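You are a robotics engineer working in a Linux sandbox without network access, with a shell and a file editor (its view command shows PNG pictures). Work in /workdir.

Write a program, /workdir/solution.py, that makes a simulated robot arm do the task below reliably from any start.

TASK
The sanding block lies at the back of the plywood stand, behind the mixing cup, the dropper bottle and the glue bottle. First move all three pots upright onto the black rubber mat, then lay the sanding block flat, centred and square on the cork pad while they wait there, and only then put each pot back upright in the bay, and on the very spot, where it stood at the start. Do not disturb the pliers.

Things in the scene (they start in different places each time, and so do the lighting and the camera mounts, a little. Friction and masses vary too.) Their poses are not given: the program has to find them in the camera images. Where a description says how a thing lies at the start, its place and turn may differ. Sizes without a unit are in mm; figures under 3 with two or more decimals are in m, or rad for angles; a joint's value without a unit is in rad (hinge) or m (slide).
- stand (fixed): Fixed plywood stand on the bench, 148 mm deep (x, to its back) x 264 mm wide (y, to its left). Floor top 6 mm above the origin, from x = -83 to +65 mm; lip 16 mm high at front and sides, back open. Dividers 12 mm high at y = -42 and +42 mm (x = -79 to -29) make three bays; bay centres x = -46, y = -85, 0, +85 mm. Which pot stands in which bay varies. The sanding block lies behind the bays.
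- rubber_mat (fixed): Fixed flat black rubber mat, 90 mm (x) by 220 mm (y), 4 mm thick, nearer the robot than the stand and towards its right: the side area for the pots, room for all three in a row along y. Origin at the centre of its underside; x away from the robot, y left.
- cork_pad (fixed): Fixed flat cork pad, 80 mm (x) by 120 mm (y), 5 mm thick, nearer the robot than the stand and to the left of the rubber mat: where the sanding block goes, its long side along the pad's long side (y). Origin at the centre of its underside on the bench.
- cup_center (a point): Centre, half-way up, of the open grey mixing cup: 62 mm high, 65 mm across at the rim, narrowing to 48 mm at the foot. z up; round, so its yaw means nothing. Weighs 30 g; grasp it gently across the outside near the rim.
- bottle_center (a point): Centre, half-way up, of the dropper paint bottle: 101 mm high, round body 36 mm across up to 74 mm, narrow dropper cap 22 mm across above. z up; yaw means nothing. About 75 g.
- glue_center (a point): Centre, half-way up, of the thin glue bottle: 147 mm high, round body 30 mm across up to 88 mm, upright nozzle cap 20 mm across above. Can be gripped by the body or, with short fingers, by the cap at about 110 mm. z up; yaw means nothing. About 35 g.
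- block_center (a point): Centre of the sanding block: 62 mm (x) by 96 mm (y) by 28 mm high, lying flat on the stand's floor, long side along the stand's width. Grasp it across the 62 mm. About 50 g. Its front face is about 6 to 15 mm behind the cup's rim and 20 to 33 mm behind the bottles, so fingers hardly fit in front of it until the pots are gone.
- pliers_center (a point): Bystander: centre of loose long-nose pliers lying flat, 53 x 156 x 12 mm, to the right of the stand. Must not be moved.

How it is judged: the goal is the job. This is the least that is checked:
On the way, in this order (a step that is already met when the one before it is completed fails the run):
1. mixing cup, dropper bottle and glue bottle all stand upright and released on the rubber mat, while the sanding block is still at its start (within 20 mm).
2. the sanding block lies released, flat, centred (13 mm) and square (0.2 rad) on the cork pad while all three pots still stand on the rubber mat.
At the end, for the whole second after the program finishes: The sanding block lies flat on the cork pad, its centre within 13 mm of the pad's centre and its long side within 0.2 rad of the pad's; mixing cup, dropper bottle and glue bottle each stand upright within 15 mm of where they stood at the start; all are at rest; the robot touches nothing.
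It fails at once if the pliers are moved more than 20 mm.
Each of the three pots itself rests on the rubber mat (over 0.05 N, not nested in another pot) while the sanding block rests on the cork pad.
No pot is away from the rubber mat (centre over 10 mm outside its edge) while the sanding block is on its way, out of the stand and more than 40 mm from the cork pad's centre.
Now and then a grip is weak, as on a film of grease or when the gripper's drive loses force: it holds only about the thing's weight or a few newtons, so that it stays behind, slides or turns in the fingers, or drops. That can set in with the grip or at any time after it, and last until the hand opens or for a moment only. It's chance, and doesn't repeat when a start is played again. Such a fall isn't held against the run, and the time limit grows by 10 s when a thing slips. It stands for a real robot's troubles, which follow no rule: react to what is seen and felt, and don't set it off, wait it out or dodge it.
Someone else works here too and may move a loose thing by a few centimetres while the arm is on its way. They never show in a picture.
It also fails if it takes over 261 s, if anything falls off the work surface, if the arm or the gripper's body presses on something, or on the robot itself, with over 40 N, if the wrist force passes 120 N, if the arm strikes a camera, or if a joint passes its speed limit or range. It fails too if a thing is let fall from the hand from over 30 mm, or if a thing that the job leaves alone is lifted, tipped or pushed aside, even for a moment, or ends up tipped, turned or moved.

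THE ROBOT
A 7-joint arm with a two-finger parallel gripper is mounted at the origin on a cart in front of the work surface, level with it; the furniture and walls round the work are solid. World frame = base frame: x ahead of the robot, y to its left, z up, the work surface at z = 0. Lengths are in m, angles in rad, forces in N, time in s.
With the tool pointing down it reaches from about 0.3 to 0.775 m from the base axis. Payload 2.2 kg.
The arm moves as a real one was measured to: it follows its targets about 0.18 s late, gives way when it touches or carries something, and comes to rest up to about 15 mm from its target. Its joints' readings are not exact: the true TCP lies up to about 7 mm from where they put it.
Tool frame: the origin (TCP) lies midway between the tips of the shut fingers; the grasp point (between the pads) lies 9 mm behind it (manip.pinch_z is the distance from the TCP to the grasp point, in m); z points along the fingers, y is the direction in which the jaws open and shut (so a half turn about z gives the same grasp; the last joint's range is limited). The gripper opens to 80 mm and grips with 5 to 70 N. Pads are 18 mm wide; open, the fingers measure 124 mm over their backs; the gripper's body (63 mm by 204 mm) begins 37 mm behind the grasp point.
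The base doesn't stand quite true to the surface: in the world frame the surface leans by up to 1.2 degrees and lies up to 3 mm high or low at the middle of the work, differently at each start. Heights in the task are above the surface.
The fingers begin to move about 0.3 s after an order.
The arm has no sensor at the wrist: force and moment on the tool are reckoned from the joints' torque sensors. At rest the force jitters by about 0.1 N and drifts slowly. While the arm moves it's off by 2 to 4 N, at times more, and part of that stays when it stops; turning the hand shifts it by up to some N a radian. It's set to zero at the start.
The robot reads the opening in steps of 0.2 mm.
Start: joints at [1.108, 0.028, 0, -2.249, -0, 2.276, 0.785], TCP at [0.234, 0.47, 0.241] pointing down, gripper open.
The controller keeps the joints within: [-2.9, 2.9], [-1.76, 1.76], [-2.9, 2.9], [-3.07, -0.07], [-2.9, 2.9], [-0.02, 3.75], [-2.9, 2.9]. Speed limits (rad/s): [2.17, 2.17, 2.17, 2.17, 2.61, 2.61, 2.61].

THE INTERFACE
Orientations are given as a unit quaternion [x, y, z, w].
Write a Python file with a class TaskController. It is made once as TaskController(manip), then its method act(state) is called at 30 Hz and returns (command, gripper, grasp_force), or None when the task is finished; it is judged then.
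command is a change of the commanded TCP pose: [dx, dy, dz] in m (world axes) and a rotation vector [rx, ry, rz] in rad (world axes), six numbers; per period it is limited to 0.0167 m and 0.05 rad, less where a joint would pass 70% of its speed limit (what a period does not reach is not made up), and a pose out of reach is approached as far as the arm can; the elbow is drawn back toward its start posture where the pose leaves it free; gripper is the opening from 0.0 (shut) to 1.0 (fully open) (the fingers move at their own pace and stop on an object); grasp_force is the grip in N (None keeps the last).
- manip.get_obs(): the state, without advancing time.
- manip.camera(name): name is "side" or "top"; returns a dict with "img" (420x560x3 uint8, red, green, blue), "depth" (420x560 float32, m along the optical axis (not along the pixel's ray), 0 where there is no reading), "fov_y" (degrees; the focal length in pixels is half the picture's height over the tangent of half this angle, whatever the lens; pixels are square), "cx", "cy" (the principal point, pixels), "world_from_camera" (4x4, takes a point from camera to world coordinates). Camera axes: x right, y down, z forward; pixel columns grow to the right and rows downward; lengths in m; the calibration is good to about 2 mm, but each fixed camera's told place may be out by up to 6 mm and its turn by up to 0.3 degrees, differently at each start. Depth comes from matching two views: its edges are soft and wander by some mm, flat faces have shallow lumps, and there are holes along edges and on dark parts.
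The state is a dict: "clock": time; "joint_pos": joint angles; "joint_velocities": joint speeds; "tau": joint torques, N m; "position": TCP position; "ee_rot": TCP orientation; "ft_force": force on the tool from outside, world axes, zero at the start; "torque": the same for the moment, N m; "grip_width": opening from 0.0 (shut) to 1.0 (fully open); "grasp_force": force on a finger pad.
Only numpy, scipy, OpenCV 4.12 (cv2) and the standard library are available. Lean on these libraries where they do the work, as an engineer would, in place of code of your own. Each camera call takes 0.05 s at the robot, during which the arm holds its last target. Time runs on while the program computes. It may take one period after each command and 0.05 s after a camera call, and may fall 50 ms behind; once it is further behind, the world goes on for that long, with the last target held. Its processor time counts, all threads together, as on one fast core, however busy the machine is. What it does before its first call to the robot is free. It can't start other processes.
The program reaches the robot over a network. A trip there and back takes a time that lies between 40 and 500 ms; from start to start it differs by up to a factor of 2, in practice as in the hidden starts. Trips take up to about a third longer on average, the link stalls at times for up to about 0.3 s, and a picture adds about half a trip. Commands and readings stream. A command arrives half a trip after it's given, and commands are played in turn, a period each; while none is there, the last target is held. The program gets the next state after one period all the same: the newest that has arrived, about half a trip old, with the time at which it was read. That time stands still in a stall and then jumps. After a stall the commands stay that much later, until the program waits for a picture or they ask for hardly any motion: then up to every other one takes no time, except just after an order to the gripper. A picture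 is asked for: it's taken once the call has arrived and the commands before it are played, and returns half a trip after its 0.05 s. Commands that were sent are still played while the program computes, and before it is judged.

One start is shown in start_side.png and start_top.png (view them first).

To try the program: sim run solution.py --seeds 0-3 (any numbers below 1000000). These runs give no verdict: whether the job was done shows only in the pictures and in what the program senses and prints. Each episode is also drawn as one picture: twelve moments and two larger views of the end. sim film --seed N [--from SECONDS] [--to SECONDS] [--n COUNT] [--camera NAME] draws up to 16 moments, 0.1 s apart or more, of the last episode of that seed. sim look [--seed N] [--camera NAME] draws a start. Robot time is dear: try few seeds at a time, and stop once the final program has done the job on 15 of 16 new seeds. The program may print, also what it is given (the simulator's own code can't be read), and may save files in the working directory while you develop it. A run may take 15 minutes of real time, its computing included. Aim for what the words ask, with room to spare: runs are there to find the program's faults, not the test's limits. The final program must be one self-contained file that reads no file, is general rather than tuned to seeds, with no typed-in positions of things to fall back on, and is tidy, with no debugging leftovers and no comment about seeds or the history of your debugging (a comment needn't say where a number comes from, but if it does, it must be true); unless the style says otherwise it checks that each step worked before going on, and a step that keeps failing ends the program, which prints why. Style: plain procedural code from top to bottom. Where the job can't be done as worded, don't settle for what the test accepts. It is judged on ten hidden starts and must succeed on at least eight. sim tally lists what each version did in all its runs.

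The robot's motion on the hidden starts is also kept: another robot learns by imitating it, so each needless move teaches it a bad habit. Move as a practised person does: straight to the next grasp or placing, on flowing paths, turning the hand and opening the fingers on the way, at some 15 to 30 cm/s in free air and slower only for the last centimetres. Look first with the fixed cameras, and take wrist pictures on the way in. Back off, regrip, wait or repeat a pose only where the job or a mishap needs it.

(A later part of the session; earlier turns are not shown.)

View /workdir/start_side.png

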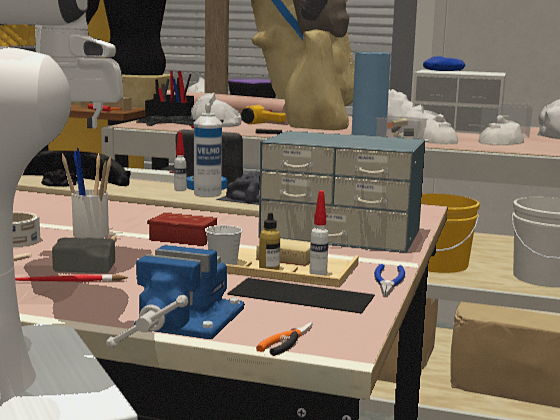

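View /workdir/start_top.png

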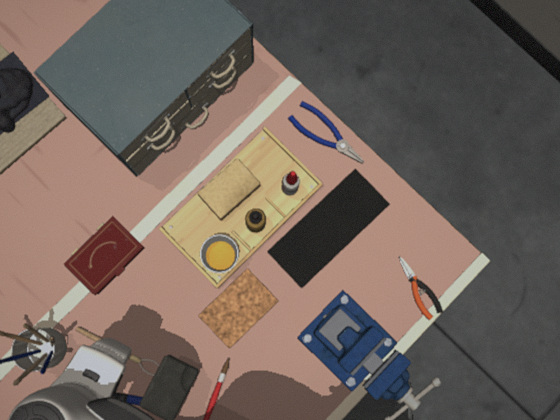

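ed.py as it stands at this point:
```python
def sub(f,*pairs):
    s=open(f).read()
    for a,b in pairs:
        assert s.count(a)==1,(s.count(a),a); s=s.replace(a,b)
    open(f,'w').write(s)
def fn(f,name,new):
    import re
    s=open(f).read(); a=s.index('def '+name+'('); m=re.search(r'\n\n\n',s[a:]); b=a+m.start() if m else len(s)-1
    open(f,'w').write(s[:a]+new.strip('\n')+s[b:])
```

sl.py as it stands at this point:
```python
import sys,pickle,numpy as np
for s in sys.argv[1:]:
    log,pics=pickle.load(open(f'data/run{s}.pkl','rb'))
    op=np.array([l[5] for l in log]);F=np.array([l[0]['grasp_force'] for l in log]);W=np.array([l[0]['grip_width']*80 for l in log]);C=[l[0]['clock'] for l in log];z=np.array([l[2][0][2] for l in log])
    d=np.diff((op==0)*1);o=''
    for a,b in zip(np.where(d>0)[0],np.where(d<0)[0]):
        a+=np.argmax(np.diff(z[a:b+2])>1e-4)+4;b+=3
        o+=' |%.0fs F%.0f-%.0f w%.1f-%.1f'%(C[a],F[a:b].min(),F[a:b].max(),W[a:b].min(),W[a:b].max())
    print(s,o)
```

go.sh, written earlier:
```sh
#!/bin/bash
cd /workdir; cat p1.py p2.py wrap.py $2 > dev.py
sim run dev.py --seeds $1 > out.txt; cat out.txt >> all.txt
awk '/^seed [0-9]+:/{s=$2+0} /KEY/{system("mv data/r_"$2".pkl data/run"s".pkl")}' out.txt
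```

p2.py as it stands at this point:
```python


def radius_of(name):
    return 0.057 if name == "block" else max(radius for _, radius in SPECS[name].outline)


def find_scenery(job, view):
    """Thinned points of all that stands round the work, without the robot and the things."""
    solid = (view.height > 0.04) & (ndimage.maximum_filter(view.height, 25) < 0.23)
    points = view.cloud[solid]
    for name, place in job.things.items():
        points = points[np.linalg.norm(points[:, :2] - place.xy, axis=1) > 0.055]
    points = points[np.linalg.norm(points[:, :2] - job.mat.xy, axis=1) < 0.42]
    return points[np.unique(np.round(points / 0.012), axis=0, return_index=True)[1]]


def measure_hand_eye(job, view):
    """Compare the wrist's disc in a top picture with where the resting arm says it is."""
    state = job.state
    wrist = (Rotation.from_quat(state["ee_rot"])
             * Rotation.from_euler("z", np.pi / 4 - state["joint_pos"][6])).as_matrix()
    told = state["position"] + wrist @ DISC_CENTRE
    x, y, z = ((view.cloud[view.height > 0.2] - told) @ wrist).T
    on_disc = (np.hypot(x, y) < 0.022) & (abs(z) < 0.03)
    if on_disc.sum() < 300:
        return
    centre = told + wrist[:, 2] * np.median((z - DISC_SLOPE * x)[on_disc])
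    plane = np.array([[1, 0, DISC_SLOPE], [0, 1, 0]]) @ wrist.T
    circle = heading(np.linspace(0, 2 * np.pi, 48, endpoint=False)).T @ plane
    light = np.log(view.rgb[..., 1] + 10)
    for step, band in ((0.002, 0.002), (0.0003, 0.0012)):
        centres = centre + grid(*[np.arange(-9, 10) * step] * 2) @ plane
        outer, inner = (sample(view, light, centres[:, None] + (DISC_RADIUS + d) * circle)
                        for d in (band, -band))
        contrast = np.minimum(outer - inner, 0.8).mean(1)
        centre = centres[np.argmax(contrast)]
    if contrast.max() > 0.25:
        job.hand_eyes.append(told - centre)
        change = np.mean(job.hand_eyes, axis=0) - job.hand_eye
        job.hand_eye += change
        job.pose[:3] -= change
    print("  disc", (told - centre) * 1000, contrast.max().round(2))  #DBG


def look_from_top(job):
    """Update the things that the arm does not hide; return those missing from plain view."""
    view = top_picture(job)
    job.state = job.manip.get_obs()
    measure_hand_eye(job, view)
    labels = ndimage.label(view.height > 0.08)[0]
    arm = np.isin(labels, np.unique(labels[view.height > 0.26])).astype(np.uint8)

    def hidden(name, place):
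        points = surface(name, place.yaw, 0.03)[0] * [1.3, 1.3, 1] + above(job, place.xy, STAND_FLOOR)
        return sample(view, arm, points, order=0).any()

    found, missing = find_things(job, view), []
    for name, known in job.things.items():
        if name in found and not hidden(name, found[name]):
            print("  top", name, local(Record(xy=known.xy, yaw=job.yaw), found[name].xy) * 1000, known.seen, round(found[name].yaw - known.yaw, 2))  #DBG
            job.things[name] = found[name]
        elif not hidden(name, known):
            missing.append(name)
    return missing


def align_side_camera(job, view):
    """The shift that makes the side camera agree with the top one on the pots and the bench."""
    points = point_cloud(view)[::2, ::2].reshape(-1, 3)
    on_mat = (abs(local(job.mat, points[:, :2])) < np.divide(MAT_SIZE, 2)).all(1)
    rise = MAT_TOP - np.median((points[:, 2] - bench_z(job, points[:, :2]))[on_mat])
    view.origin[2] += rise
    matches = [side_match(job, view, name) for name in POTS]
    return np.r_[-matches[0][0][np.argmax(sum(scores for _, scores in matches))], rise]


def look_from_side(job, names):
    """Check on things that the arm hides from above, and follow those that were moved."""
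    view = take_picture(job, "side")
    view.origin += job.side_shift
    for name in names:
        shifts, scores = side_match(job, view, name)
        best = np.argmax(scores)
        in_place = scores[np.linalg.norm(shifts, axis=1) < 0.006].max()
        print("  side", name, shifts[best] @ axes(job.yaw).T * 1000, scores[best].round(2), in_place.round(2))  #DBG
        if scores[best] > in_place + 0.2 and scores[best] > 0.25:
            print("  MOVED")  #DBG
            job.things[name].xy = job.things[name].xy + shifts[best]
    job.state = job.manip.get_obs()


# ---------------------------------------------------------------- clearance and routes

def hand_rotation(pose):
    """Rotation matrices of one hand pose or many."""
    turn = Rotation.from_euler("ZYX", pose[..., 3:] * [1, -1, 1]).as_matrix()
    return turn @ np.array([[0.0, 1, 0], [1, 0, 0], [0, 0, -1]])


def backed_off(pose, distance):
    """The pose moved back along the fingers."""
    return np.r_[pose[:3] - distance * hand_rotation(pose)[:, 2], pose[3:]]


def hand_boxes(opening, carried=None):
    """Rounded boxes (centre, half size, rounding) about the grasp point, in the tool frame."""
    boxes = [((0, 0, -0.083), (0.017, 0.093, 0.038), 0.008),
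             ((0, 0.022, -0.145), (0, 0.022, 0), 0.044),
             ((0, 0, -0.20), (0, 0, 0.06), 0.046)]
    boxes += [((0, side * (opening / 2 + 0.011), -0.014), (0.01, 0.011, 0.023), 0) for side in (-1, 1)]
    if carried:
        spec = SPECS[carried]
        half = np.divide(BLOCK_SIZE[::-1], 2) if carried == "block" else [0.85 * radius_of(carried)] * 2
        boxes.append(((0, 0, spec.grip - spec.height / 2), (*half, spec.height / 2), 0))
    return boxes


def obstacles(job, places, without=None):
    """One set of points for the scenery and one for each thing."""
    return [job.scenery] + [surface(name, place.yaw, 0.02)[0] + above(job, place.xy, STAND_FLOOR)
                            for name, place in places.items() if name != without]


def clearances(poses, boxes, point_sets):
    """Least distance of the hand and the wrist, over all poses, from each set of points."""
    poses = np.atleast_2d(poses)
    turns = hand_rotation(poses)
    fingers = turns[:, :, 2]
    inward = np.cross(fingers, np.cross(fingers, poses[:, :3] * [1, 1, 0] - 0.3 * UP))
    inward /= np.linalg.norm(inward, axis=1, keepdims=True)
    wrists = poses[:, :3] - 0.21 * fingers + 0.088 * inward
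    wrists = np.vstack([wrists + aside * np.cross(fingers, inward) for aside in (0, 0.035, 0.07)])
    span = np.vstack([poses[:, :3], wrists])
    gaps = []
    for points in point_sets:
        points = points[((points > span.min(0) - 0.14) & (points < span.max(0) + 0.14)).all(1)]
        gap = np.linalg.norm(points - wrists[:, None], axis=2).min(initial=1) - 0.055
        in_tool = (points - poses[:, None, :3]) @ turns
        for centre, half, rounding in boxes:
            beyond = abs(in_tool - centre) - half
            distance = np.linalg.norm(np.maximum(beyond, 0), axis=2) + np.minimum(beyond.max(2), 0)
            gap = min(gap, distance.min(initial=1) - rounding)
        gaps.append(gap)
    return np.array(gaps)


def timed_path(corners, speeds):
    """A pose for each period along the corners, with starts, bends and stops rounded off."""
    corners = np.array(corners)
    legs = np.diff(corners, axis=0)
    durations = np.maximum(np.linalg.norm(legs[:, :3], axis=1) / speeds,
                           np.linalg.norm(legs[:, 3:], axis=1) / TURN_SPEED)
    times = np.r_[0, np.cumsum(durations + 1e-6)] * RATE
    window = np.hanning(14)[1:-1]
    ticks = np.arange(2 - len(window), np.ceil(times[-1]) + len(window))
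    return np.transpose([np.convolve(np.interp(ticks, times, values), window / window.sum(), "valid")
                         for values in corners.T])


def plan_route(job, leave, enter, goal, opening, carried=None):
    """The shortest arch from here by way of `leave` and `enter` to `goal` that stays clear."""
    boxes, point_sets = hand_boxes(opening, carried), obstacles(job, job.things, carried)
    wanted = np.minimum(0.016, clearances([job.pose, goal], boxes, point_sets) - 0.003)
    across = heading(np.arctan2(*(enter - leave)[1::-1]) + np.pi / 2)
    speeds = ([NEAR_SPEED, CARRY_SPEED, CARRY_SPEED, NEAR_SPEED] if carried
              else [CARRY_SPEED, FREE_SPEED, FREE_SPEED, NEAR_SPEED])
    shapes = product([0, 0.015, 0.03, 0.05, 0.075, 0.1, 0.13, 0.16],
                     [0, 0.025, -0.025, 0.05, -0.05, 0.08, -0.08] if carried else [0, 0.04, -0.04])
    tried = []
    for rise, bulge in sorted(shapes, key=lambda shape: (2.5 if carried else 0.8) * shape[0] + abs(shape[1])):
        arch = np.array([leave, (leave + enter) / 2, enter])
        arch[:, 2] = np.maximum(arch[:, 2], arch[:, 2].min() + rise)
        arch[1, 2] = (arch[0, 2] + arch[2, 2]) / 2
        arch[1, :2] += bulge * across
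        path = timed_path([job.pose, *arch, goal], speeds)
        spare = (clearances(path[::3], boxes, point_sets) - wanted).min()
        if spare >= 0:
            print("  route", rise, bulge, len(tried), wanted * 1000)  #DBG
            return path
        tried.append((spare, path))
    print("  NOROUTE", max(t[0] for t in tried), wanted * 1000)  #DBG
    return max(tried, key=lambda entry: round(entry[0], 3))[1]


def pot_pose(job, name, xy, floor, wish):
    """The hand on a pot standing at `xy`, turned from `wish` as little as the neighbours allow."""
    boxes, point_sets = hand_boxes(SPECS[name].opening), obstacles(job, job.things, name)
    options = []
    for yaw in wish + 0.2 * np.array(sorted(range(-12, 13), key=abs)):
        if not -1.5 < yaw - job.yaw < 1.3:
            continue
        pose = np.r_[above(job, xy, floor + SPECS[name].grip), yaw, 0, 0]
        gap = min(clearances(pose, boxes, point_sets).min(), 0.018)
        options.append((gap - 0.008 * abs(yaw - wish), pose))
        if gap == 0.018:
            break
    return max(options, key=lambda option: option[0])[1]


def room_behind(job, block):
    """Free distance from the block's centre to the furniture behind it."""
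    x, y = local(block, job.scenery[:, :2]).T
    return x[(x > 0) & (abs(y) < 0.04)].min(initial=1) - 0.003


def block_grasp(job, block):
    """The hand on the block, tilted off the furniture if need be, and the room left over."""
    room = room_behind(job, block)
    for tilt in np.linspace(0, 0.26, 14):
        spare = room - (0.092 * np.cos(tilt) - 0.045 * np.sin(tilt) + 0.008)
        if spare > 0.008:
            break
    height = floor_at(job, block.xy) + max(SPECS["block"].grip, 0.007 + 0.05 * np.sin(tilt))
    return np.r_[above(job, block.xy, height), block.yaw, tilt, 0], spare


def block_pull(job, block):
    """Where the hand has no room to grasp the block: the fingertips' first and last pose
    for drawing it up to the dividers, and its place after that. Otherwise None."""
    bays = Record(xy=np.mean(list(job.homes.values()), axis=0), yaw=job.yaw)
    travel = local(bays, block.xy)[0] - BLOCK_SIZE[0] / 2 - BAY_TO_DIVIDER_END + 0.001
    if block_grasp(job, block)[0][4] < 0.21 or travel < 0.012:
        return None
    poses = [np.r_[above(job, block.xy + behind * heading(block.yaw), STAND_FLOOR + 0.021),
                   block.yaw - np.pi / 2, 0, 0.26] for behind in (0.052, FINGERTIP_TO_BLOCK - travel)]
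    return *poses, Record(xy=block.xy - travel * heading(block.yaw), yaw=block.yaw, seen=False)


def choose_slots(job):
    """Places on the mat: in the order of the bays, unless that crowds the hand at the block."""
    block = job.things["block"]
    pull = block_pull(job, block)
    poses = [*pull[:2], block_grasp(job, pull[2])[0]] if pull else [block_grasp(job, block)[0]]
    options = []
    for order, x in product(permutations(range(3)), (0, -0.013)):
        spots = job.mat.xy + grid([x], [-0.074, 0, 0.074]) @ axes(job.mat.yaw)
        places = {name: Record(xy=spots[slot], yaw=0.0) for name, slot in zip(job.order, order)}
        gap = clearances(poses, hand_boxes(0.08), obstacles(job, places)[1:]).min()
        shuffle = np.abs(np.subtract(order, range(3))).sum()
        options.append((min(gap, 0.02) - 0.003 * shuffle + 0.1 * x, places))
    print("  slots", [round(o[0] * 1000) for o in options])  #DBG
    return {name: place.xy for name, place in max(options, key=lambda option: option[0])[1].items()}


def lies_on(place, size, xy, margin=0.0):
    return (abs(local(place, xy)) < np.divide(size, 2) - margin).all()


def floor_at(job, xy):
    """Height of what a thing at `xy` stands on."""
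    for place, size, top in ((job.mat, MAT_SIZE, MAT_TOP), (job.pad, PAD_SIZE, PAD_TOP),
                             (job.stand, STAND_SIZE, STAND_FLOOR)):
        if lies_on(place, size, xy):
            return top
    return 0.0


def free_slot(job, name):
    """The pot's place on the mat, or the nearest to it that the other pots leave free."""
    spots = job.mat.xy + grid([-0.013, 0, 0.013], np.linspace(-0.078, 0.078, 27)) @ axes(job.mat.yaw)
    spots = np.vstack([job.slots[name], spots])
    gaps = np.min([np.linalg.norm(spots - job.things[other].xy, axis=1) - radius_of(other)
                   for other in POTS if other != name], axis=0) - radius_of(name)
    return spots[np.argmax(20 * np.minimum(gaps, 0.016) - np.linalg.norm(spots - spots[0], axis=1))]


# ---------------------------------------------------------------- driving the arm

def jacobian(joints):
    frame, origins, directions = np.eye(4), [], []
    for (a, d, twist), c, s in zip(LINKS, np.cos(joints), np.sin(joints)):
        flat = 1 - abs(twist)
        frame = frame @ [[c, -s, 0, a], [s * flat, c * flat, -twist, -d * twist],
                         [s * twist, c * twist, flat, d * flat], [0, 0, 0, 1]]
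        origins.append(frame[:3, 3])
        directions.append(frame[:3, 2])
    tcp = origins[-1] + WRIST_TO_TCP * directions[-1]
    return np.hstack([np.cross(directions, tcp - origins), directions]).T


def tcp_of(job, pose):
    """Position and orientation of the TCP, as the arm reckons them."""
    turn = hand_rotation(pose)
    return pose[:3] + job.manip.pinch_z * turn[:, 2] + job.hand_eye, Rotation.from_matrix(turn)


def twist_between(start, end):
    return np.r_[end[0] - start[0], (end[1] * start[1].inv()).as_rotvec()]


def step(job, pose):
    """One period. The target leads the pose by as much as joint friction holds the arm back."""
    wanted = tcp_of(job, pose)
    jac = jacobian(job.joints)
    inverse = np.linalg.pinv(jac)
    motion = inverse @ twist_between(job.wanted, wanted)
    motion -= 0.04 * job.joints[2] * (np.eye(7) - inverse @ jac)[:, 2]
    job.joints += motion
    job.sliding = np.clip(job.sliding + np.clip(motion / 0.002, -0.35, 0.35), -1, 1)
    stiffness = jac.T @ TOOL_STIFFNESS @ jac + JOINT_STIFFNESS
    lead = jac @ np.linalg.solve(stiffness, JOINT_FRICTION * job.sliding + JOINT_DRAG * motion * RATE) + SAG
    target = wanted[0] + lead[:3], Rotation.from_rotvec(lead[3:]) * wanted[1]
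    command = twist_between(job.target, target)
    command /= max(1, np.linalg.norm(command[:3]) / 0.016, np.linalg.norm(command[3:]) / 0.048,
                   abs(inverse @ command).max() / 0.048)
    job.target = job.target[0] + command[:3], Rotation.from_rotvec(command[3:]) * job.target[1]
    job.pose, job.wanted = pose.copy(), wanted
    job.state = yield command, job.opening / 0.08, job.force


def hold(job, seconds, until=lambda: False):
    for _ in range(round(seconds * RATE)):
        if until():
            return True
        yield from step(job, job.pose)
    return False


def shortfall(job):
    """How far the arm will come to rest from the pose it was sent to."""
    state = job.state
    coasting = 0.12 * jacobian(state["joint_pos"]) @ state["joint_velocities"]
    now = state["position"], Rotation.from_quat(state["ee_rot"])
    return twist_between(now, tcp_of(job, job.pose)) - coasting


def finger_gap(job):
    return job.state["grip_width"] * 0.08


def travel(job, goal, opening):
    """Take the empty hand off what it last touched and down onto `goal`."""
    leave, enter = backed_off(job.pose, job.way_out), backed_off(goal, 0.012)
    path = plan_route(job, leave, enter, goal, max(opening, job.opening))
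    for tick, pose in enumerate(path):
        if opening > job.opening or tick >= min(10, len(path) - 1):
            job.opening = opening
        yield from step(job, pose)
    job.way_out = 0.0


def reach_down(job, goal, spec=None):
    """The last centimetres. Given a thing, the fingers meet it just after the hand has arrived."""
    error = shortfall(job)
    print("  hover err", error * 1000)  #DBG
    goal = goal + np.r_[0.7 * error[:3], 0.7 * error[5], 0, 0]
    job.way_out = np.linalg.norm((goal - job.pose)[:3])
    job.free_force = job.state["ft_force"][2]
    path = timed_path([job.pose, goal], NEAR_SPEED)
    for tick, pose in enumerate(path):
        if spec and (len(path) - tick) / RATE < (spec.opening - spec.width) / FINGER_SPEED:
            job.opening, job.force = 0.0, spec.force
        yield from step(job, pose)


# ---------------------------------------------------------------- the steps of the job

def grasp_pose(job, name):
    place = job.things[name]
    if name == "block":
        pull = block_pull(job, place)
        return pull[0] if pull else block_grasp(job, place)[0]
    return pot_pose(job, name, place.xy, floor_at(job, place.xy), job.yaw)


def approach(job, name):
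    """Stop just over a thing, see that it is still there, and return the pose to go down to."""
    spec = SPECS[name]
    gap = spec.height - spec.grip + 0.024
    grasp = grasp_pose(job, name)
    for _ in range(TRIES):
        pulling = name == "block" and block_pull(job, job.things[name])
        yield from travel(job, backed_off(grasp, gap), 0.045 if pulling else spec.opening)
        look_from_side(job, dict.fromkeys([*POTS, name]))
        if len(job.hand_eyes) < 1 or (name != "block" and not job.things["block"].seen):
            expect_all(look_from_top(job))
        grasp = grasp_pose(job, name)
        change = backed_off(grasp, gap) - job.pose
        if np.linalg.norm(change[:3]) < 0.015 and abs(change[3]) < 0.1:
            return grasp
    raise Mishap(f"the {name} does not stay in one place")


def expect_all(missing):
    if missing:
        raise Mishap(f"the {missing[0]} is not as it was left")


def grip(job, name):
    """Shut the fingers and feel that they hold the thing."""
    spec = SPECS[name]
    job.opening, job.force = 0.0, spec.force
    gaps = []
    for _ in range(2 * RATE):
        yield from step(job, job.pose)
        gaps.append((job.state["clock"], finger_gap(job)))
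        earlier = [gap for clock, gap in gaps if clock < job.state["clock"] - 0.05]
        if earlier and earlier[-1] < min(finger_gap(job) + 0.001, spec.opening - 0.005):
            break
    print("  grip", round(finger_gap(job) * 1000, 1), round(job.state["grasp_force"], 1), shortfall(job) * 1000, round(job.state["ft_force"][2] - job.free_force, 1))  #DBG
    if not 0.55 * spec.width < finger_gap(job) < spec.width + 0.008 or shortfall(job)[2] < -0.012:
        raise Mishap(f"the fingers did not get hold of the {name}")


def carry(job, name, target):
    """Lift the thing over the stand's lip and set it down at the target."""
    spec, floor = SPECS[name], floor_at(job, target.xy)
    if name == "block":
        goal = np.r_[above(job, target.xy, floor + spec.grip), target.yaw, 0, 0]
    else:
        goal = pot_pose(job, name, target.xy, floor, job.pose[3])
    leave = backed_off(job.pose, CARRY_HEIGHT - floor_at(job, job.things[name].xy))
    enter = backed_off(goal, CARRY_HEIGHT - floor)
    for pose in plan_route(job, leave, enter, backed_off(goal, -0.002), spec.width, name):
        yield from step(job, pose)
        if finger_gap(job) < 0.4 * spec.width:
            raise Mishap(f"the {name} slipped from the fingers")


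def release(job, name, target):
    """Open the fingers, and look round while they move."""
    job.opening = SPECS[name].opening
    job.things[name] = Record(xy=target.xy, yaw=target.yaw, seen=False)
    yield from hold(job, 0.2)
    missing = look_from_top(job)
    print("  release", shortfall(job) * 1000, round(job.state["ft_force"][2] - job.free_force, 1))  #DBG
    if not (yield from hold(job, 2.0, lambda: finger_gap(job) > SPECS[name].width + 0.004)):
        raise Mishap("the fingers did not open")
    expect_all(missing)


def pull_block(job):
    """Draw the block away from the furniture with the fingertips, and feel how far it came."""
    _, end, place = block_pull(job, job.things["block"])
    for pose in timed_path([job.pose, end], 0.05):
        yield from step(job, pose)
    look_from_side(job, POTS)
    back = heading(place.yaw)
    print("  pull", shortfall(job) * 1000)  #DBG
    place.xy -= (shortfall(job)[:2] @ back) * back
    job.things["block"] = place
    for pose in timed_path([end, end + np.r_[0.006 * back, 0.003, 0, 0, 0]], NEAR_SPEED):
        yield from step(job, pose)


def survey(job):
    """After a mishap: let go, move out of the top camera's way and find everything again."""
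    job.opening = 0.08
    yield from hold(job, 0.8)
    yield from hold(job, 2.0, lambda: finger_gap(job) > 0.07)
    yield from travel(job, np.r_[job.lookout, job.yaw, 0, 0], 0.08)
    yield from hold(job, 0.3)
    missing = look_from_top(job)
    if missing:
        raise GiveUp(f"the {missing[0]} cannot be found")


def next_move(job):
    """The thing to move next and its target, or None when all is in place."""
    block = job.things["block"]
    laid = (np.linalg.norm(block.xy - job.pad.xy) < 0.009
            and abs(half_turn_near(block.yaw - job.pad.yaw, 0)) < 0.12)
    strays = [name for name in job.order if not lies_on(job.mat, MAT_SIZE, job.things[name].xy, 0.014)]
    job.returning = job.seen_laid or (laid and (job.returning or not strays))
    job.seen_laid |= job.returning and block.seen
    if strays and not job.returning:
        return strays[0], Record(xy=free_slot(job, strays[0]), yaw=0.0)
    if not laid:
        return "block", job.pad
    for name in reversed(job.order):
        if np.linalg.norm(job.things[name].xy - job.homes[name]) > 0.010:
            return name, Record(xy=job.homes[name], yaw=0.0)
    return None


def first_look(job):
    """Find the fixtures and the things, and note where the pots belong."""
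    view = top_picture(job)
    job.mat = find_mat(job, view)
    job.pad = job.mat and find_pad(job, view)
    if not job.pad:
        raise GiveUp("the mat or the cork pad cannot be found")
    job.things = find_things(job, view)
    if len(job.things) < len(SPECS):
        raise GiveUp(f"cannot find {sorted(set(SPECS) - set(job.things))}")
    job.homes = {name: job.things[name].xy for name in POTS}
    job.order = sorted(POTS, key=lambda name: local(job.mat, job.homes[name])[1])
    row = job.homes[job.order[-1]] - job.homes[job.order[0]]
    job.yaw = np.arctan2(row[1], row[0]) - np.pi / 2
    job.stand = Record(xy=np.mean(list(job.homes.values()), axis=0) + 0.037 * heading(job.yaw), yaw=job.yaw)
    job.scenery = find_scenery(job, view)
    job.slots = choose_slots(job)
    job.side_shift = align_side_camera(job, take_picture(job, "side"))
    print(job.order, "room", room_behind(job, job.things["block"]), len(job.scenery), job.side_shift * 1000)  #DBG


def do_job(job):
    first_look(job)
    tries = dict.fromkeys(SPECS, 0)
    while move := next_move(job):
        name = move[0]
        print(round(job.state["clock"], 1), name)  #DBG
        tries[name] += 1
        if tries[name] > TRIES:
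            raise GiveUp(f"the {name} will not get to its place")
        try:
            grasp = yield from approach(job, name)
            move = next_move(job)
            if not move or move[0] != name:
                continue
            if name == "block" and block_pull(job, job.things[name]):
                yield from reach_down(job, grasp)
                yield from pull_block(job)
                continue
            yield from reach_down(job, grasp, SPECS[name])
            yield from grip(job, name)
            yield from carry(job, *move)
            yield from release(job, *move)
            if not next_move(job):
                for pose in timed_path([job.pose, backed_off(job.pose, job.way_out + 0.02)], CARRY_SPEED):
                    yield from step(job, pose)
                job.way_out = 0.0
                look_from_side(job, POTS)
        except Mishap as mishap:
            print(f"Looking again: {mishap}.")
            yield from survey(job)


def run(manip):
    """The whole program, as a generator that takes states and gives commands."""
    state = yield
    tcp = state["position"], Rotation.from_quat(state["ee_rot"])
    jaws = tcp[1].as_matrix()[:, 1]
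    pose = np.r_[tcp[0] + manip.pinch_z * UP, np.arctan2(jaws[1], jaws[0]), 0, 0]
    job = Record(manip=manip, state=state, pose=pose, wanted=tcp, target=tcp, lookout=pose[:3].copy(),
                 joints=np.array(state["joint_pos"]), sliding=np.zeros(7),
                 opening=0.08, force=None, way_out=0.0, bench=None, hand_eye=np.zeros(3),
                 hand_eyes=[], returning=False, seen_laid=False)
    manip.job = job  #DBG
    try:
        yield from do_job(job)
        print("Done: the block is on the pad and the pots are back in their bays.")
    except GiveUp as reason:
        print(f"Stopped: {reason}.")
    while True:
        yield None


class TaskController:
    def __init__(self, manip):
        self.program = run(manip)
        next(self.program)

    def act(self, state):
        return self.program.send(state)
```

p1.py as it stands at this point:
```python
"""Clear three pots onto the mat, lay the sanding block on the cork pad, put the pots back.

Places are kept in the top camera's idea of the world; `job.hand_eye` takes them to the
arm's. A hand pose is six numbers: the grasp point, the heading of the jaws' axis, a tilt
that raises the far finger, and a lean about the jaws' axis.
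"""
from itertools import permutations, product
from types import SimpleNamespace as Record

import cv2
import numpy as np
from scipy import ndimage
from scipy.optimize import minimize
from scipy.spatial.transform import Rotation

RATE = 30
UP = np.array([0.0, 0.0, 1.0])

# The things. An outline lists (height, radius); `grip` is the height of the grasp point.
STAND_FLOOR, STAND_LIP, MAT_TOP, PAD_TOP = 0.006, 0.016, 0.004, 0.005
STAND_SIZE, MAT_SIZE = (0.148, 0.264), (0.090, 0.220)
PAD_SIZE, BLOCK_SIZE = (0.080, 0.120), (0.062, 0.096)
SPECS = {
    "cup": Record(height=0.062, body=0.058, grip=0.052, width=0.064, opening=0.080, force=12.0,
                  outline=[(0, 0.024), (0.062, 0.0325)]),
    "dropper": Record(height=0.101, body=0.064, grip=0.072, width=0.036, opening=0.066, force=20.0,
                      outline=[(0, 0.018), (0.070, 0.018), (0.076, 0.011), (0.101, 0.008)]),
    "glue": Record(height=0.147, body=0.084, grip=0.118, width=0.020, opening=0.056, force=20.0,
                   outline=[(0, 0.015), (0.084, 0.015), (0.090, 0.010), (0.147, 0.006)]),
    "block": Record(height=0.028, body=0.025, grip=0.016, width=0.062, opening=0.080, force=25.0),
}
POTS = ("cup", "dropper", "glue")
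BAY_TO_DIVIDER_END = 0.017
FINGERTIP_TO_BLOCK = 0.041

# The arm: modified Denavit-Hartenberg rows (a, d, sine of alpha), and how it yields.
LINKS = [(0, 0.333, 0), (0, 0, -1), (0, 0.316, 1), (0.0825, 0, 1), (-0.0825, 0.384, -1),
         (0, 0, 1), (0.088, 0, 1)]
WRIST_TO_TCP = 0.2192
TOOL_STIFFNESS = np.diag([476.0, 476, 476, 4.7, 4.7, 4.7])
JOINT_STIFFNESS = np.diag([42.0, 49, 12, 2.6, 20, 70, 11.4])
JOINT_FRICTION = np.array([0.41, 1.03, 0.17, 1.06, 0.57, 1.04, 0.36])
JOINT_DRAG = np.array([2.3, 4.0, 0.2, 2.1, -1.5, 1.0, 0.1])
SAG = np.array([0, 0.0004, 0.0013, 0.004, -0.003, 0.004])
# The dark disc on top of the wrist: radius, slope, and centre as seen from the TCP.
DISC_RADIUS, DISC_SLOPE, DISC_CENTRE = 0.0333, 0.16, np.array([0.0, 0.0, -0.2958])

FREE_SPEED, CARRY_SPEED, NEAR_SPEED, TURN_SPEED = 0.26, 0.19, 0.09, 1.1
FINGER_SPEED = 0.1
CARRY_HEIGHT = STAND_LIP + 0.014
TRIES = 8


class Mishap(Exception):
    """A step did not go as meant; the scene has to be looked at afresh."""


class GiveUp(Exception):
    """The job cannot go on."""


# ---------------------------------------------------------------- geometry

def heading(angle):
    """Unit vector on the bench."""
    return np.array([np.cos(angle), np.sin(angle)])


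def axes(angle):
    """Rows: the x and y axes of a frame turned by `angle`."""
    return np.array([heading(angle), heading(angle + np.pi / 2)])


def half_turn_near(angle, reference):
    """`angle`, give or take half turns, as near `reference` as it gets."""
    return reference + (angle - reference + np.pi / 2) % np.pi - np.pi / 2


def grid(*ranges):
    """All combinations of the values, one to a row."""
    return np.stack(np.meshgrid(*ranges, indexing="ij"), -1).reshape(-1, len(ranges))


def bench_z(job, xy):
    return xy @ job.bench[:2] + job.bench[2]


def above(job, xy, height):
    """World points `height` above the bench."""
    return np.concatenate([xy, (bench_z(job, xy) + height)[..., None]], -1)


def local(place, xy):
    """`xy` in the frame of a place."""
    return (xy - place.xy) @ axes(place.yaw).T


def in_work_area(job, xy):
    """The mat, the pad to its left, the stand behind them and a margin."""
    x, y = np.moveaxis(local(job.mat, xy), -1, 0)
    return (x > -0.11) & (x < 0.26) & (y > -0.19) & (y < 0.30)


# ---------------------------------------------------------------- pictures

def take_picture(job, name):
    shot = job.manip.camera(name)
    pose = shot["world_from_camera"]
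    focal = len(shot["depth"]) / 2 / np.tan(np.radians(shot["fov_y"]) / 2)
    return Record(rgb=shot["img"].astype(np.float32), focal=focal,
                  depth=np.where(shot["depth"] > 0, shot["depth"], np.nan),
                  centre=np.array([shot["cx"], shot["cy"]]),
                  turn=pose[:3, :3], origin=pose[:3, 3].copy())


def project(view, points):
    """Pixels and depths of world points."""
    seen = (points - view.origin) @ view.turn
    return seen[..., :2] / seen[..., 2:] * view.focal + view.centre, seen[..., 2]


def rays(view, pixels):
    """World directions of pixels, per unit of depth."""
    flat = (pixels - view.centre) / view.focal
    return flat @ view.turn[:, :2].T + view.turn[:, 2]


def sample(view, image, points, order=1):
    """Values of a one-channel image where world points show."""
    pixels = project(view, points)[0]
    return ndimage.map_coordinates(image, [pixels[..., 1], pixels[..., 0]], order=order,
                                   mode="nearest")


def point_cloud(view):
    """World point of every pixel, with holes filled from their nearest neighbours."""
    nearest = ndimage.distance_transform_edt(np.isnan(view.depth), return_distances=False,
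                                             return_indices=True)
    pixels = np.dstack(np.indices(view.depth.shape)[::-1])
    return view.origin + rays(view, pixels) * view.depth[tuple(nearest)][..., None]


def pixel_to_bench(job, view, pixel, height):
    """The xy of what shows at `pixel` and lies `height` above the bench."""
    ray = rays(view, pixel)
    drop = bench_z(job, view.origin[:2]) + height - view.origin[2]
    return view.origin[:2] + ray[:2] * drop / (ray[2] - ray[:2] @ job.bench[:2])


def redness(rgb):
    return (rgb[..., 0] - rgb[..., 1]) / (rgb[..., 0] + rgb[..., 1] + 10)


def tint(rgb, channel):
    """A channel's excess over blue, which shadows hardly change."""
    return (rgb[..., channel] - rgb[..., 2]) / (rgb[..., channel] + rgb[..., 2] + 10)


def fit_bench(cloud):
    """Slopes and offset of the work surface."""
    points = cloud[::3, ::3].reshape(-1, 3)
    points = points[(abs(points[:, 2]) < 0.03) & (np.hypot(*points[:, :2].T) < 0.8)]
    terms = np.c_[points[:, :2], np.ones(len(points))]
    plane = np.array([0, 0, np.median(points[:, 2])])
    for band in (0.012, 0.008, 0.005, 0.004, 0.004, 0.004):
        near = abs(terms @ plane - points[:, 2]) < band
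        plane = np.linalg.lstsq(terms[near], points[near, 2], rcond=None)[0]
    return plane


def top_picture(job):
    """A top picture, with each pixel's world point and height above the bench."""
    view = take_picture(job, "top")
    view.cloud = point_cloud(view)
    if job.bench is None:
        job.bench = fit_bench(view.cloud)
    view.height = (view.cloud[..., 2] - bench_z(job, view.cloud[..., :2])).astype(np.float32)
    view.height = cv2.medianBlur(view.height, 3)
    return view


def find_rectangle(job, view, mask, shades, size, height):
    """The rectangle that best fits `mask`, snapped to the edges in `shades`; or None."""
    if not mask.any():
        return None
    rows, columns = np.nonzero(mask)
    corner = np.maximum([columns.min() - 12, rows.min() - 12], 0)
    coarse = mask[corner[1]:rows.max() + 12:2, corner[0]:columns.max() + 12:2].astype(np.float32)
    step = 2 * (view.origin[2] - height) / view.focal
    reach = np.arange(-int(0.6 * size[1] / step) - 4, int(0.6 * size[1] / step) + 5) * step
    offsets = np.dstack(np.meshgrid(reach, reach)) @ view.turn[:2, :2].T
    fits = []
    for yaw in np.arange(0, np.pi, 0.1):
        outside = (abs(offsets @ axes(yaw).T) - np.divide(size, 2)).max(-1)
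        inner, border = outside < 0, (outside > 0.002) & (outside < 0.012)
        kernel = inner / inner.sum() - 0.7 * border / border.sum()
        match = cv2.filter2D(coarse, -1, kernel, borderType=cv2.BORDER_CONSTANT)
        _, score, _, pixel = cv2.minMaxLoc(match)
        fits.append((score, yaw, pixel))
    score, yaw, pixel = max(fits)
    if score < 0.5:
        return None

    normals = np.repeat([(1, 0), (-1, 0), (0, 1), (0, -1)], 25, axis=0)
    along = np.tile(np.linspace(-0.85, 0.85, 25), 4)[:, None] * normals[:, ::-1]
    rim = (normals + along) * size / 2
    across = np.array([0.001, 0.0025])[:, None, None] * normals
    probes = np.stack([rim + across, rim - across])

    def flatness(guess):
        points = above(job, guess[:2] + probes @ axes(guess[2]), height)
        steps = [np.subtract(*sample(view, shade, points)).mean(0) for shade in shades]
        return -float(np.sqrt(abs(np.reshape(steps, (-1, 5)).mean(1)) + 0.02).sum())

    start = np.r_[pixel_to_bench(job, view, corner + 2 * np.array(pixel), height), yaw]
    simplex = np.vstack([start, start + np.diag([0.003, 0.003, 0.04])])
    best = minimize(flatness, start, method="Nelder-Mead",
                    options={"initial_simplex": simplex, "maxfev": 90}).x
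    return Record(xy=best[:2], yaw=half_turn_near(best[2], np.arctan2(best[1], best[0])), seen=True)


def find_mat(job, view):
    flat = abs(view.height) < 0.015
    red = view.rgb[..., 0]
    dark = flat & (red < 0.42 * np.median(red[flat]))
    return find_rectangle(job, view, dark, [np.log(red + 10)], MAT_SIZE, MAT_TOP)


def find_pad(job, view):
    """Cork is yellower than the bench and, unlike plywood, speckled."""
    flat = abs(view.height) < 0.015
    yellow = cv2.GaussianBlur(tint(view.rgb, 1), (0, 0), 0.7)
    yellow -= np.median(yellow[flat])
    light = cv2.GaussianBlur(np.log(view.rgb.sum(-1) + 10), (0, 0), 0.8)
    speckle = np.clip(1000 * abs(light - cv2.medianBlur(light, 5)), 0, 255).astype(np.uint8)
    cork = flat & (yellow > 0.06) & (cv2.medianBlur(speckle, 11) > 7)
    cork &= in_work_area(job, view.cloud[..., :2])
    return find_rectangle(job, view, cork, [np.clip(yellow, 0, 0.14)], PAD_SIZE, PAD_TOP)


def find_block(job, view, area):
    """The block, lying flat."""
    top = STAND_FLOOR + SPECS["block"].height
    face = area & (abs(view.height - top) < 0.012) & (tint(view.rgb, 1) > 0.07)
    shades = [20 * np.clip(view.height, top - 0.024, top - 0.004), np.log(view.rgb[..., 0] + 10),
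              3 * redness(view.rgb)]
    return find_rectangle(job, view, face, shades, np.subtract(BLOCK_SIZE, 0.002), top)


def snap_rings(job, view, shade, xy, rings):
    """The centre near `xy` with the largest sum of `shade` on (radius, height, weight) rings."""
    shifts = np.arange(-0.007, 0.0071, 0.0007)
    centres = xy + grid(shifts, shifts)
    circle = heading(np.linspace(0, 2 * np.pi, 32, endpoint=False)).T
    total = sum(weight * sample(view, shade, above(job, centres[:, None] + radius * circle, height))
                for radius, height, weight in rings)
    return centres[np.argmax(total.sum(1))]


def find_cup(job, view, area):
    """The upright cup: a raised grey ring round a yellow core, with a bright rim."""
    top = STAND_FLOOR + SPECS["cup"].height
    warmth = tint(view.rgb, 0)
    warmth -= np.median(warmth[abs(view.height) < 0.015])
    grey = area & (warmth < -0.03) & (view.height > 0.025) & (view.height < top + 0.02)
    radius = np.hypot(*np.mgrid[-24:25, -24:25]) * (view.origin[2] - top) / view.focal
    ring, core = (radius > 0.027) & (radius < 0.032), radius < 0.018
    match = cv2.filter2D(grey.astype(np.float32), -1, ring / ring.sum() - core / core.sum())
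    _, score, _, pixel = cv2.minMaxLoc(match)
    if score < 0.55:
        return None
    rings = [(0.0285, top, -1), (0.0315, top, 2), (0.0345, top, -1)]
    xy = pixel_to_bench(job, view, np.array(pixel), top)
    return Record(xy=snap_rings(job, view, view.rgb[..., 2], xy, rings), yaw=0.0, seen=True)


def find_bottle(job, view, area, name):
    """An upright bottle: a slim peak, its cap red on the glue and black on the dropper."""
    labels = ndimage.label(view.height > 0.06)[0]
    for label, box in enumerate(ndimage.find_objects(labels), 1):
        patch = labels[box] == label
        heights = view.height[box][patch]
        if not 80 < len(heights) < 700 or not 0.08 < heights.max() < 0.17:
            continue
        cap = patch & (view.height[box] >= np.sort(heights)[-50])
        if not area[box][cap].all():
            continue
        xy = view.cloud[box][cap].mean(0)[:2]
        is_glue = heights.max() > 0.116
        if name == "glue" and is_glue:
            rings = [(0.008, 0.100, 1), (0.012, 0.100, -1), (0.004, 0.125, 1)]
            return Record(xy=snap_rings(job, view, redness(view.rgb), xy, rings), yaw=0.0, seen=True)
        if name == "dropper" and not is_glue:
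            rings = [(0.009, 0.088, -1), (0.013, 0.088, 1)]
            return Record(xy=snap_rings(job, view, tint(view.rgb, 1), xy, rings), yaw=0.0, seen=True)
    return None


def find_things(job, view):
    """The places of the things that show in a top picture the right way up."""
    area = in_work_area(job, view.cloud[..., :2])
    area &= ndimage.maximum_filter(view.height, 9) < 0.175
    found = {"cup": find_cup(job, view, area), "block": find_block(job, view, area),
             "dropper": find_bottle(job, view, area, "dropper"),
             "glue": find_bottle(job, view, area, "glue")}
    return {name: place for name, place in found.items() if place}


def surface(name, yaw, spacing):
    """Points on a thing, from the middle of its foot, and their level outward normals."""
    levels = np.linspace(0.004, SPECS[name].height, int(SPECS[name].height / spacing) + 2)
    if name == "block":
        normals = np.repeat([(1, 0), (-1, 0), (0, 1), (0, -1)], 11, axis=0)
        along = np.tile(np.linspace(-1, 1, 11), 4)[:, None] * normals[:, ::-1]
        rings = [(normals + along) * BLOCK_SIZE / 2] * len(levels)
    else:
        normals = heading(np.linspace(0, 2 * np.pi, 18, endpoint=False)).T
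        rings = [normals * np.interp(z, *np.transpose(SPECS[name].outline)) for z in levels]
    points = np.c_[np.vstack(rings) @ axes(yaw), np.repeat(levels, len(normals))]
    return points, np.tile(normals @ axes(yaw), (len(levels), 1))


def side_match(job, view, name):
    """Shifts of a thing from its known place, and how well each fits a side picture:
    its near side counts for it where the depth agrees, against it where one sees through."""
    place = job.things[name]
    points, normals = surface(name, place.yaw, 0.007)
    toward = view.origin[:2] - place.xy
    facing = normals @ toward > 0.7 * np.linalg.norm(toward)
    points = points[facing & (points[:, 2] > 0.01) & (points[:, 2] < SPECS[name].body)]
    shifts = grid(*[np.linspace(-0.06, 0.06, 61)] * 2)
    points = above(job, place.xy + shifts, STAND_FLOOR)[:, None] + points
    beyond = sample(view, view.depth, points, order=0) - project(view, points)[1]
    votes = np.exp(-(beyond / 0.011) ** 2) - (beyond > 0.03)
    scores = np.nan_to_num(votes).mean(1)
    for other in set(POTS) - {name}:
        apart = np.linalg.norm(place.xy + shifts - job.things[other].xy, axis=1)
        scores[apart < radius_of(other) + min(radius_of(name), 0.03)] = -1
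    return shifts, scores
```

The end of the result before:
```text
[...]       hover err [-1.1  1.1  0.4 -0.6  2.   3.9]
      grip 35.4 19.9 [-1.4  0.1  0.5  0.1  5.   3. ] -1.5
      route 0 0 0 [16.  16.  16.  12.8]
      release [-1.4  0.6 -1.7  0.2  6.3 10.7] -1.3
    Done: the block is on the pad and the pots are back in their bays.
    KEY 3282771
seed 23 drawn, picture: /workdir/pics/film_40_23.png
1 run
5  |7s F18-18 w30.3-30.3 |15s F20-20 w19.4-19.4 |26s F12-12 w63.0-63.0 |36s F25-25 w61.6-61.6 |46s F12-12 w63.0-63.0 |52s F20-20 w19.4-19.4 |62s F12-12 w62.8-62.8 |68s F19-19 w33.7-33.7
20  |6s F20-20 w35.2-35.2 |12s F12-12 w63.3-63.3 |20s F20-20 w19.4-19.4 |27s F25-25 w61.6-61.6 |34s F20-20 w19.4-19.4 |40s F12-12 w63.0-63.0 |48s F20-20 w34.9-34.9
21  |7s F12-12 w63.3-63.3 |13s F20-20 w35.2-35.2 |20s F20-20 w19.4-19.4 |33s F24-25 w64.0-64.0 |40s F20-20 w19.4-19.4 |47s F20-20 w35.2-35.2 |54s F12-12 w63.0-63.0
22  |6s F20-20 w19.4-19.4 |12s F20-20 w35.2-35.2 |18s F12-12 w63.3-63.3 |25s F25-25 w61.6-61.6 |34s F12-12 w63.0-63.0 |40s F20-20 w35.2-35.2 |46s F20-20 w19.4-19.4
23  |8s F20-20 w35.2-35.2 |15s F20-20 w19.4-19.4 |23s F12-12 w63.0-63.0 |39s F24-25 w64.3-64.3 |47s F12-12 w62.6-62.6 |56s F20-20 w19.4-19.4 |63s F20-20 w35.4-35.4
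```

```bash
cd /workdir; python3 - <<'E'
from ed import *
sub('p2.py',("""        goal = np.r_[above(job, target.xy, floor + spec.grip), target.yaw, 0, 0]
""","""        # A block that has not turned flush with tilted pads holds them further apart.
        tilt = job.pose[4] if finger_gap(job) > spec.width else 0.0
        goal = block_pose(job, target, tilt)
"""),("""    height = floor_at(job, block.xy) + max(SPECS["block"].grip, 0.007 + 0.05 * np.sin(tilt))
    return np.r_[above(job, block.xy, height), block.yaw, tilt, 0], spare""","    return block_pose(job, block, tilt), spare"),
("def block_grasp(",'''def block_pose(job, place, tilt):
    """The hand on the block, as deep as the lower finger allows."""
    height = floor_at(job, place.xy) + max(SPECS["block"].grip, 0.008 + 0.05 * np.sin(tilt))
    return np.r_[above(job, place.xy, height), place.yaw, tilt, 0]


def block_grasp('''),("if spare > 0.008:","if spare > 0.0065:"),("np.linspace(0, 0.26, 14)","np.linspace(0, 0.24, 13)"),
("""    for order, x in product(permutations(range(3)), (0, -0.013)):
        spots = job.mat.xy + grid([x], [-0.074, 0, 0.074]) @ axes(job.mat.yaw)
        places = {name: Record(xy=spots[slot], yaw=0.0) for name, slot in zip(job.order, order)}
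""","""    for order, at_front in product(permutations((-1, 0, 1)), (0, 1)):
        places = {}
        for name, slot in zip(job.order, order):
            x = at_front * (SPECS[name].outline[0][1] + 0.008 - MAT_SIZE[0] / 2)
            places[name] = Record(xy=job.mat.xy + [x, 0.074 * slot] @ axes(job.mat.yaw), yaw=0.0)
"""),("np.subtract(order, range(3))","np.subtract(order, (-1, 0, 1))"),("0.003 * shuffle + 0.1 * x","0.003 * shuffle - 0.001 * at_front"),("min(gap, 0.02) -","min(gap, 0.018) -"))
sub('p1.py',("[0, 0.0004, 0.0013, 0.004, -0.003, 0.004]","[-0.0008, 0, 0.0012, 0.004, 0.001, 0.006]"))
E
cat > sm.sh <<'E'
grep -E '^seed [0-9]+:|peaks|room|MOVED|Looking|Stopped|Done|NOROUTE|Error|pull|line |fallen' out.txt | sed 's/(forces.*limit)//'; python3 sl.py $(grep -oP '^seed \K[0-9]+(?=: ran)' out.txt)
E
./go.sh 100-107; bash sm.sh
```

```text
seed 100: ran (53.59 s, 1.94 s of it while the program computed)
  peaks : {'wrist_N': 9.81, 'joint_speed': 0.46}
    ['glue', 'dropper', 'cup'] room 0.1004687415718341 1631 [ -0.  -10.    4.6]
    Done: the block is on the pad and the pots are back in their bays.
seed 101: ran (65.48 s, 2.02 s of it while the program computed)
  peaks : {'wrist_N': 15.83, 'joint_speed': 0.47}
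    ['glue', 'cup', 'dropper'] room 0.09309260615623202 1674 [-0.  -4.  -0.2]
      pull [ -2.7  -3.3  -3.5 -15.9   2.5  10.1]
    Done: the block is on the pad and the pots are back in their bays.
seed 102: ran (57.46 s, 1.86 s of it while the program computed)
  peaks : {'wrist_N': 16.73, 'joint_speed': 0.46}
    ['dropper', 'cup', 'glue'] room 0.14726068036706857 1417 [6.  8.  9.3]
    Done: the block is on the pad and the pots are back in their bays.
seed 103: ran (51.75 s, 2.0 s of it while the program computed)
  peaks : {'wrist_N': 16.6, 'joint_speed': 0.48}
    ['dropper', 'cup', 'glue'] room 0.10406183477820434 1641 [ 8.   2.  -4.4]
    Done: the block is on the pad and the pots are back in their bays.
seed 104: ran (51.57 s, 1.99 s of it while the program computed)
  peaks : {'wrist_N': 7.31, 'joint_speed': 0.46}
    ['dropper', 'glue', 'cup'] room 0.13354784187595567 1480 [-6.  -4.   1.9]
    Done: the block is on the pad and the pots are back in their bays.
seed 105: ran (56.97 s, 1.98 s of it while the program computed)
  peaks : {'wrist_N': 16.76, 'joint_speed': 0.47}
    ['cup', 'glue', 'dropper'] room 0.12912863843972144 1483 [ 4.  12.   2.1]
    Done: the block is on the pad and the pots are back in their bays.
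seed 106: ran (57.74 s, 1.93 s of it while the program computed)
  peaks : {'wrist_N': 11.77, 'joint_speed': 0.46}
    ['cup', 'glue', 'dropper'] room 0.11519808109770735 1583 [ -2.  -10.    4.8]
    Done: the block is on the pad and the pots are back in their bays.
seed 107: ran (56.75 s, 1.8 s of it while the program computed)
  peaks : {'wrist_N': 10.3, 'joint_speed': 0.47}
    ['cup', 'dropper', 'glue'] room 0.12666233262717408 1533 [ 6.  -8.   6.2]
    Done: the block is on the pad and the pots are back in their bays.
100  |7s F20-20 w19.4-19.4 |13s F20-20 w35.2-35.2 |20s F12-12 w62.8-62.8 |26s F25-25 w63.3-63.3 |33s F12-12 w62.8-62.8 |41s F20-20 w35.2-35.2 |48s F20-20 w19.4-19.4
101  |8s F20-20 w19.4-19.4 |15s F12-12 w63.0-63.0 |22s F20-20 w35.2-35.2 |36s F25-25 w61.6-61.6 |44s F20-20 w35.4-35.4 |52s F12-12 w62.8-62.8 |60s F20-20 w19.4-19.4
102  |8s F20-20 w35.2-35.2 |14s F12-12 w62.8-62.8 |21s F20-20 w19.4-19.4 |28s F25-25 w61.6-61.6 |36s F20-20 w19.4-19.4 |44s F12-12 w63.0-63.0 |52s F20-20 w35.2-35.2
103  |7s F20-20 w35.2-35.2 |13s F12-12 w63.3-63.3 |19s F20-20 w19.4-19.4 |25s F25-25 w61.8-61.8 |33s F20-20 w19.4-19.4 |40s F12-12 w63.0-63.0 |47s F20-20 w35.2-35.2
104  |7s F20-20 w35.2-35.2 |13s F20-20 w19.4-19.4 |19s F12-12 w63.3-63.3 |25s F25-25 w61.6-61.6 |32s F12-12 w63.0-63.0 |39s F20-20 w19.4-19.4 |46s F20-20 w35.2-35.2
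105  |7s F12-12 w63.3-63.3 |15s F20-20 w19.4-19.4 |22s F20-20 w35.2-35.2 |28s F25-25 w61.6-61.6 |36s F20-20 w35.2-35.2 |44s F20-20 w19.4-19.4 |51s F12-12 w62.8-62.8
106  |8s F12-12 w63.3-63.3 |15s F20-20 w19.4-19.4 |22s F20-20 w35.2-35.2 |29s F25-25 w61.6-61.6 |37s F20-20 w35.2-35.2 |44s F20-20 w19.4-19.4 |52s F12-12 w63.0-63.0
107  |7s F12-12 w63.3-63.3 |14s F20-20 w35.2-35.2 |21s F20-20 w19.4-19.4 |28s F25-25 w61.6-61.6 |36s F20-20 w19.4-19.4 |44s F20-20 w35.2-35.2 |51s F12-12 w63.3-63.3
```

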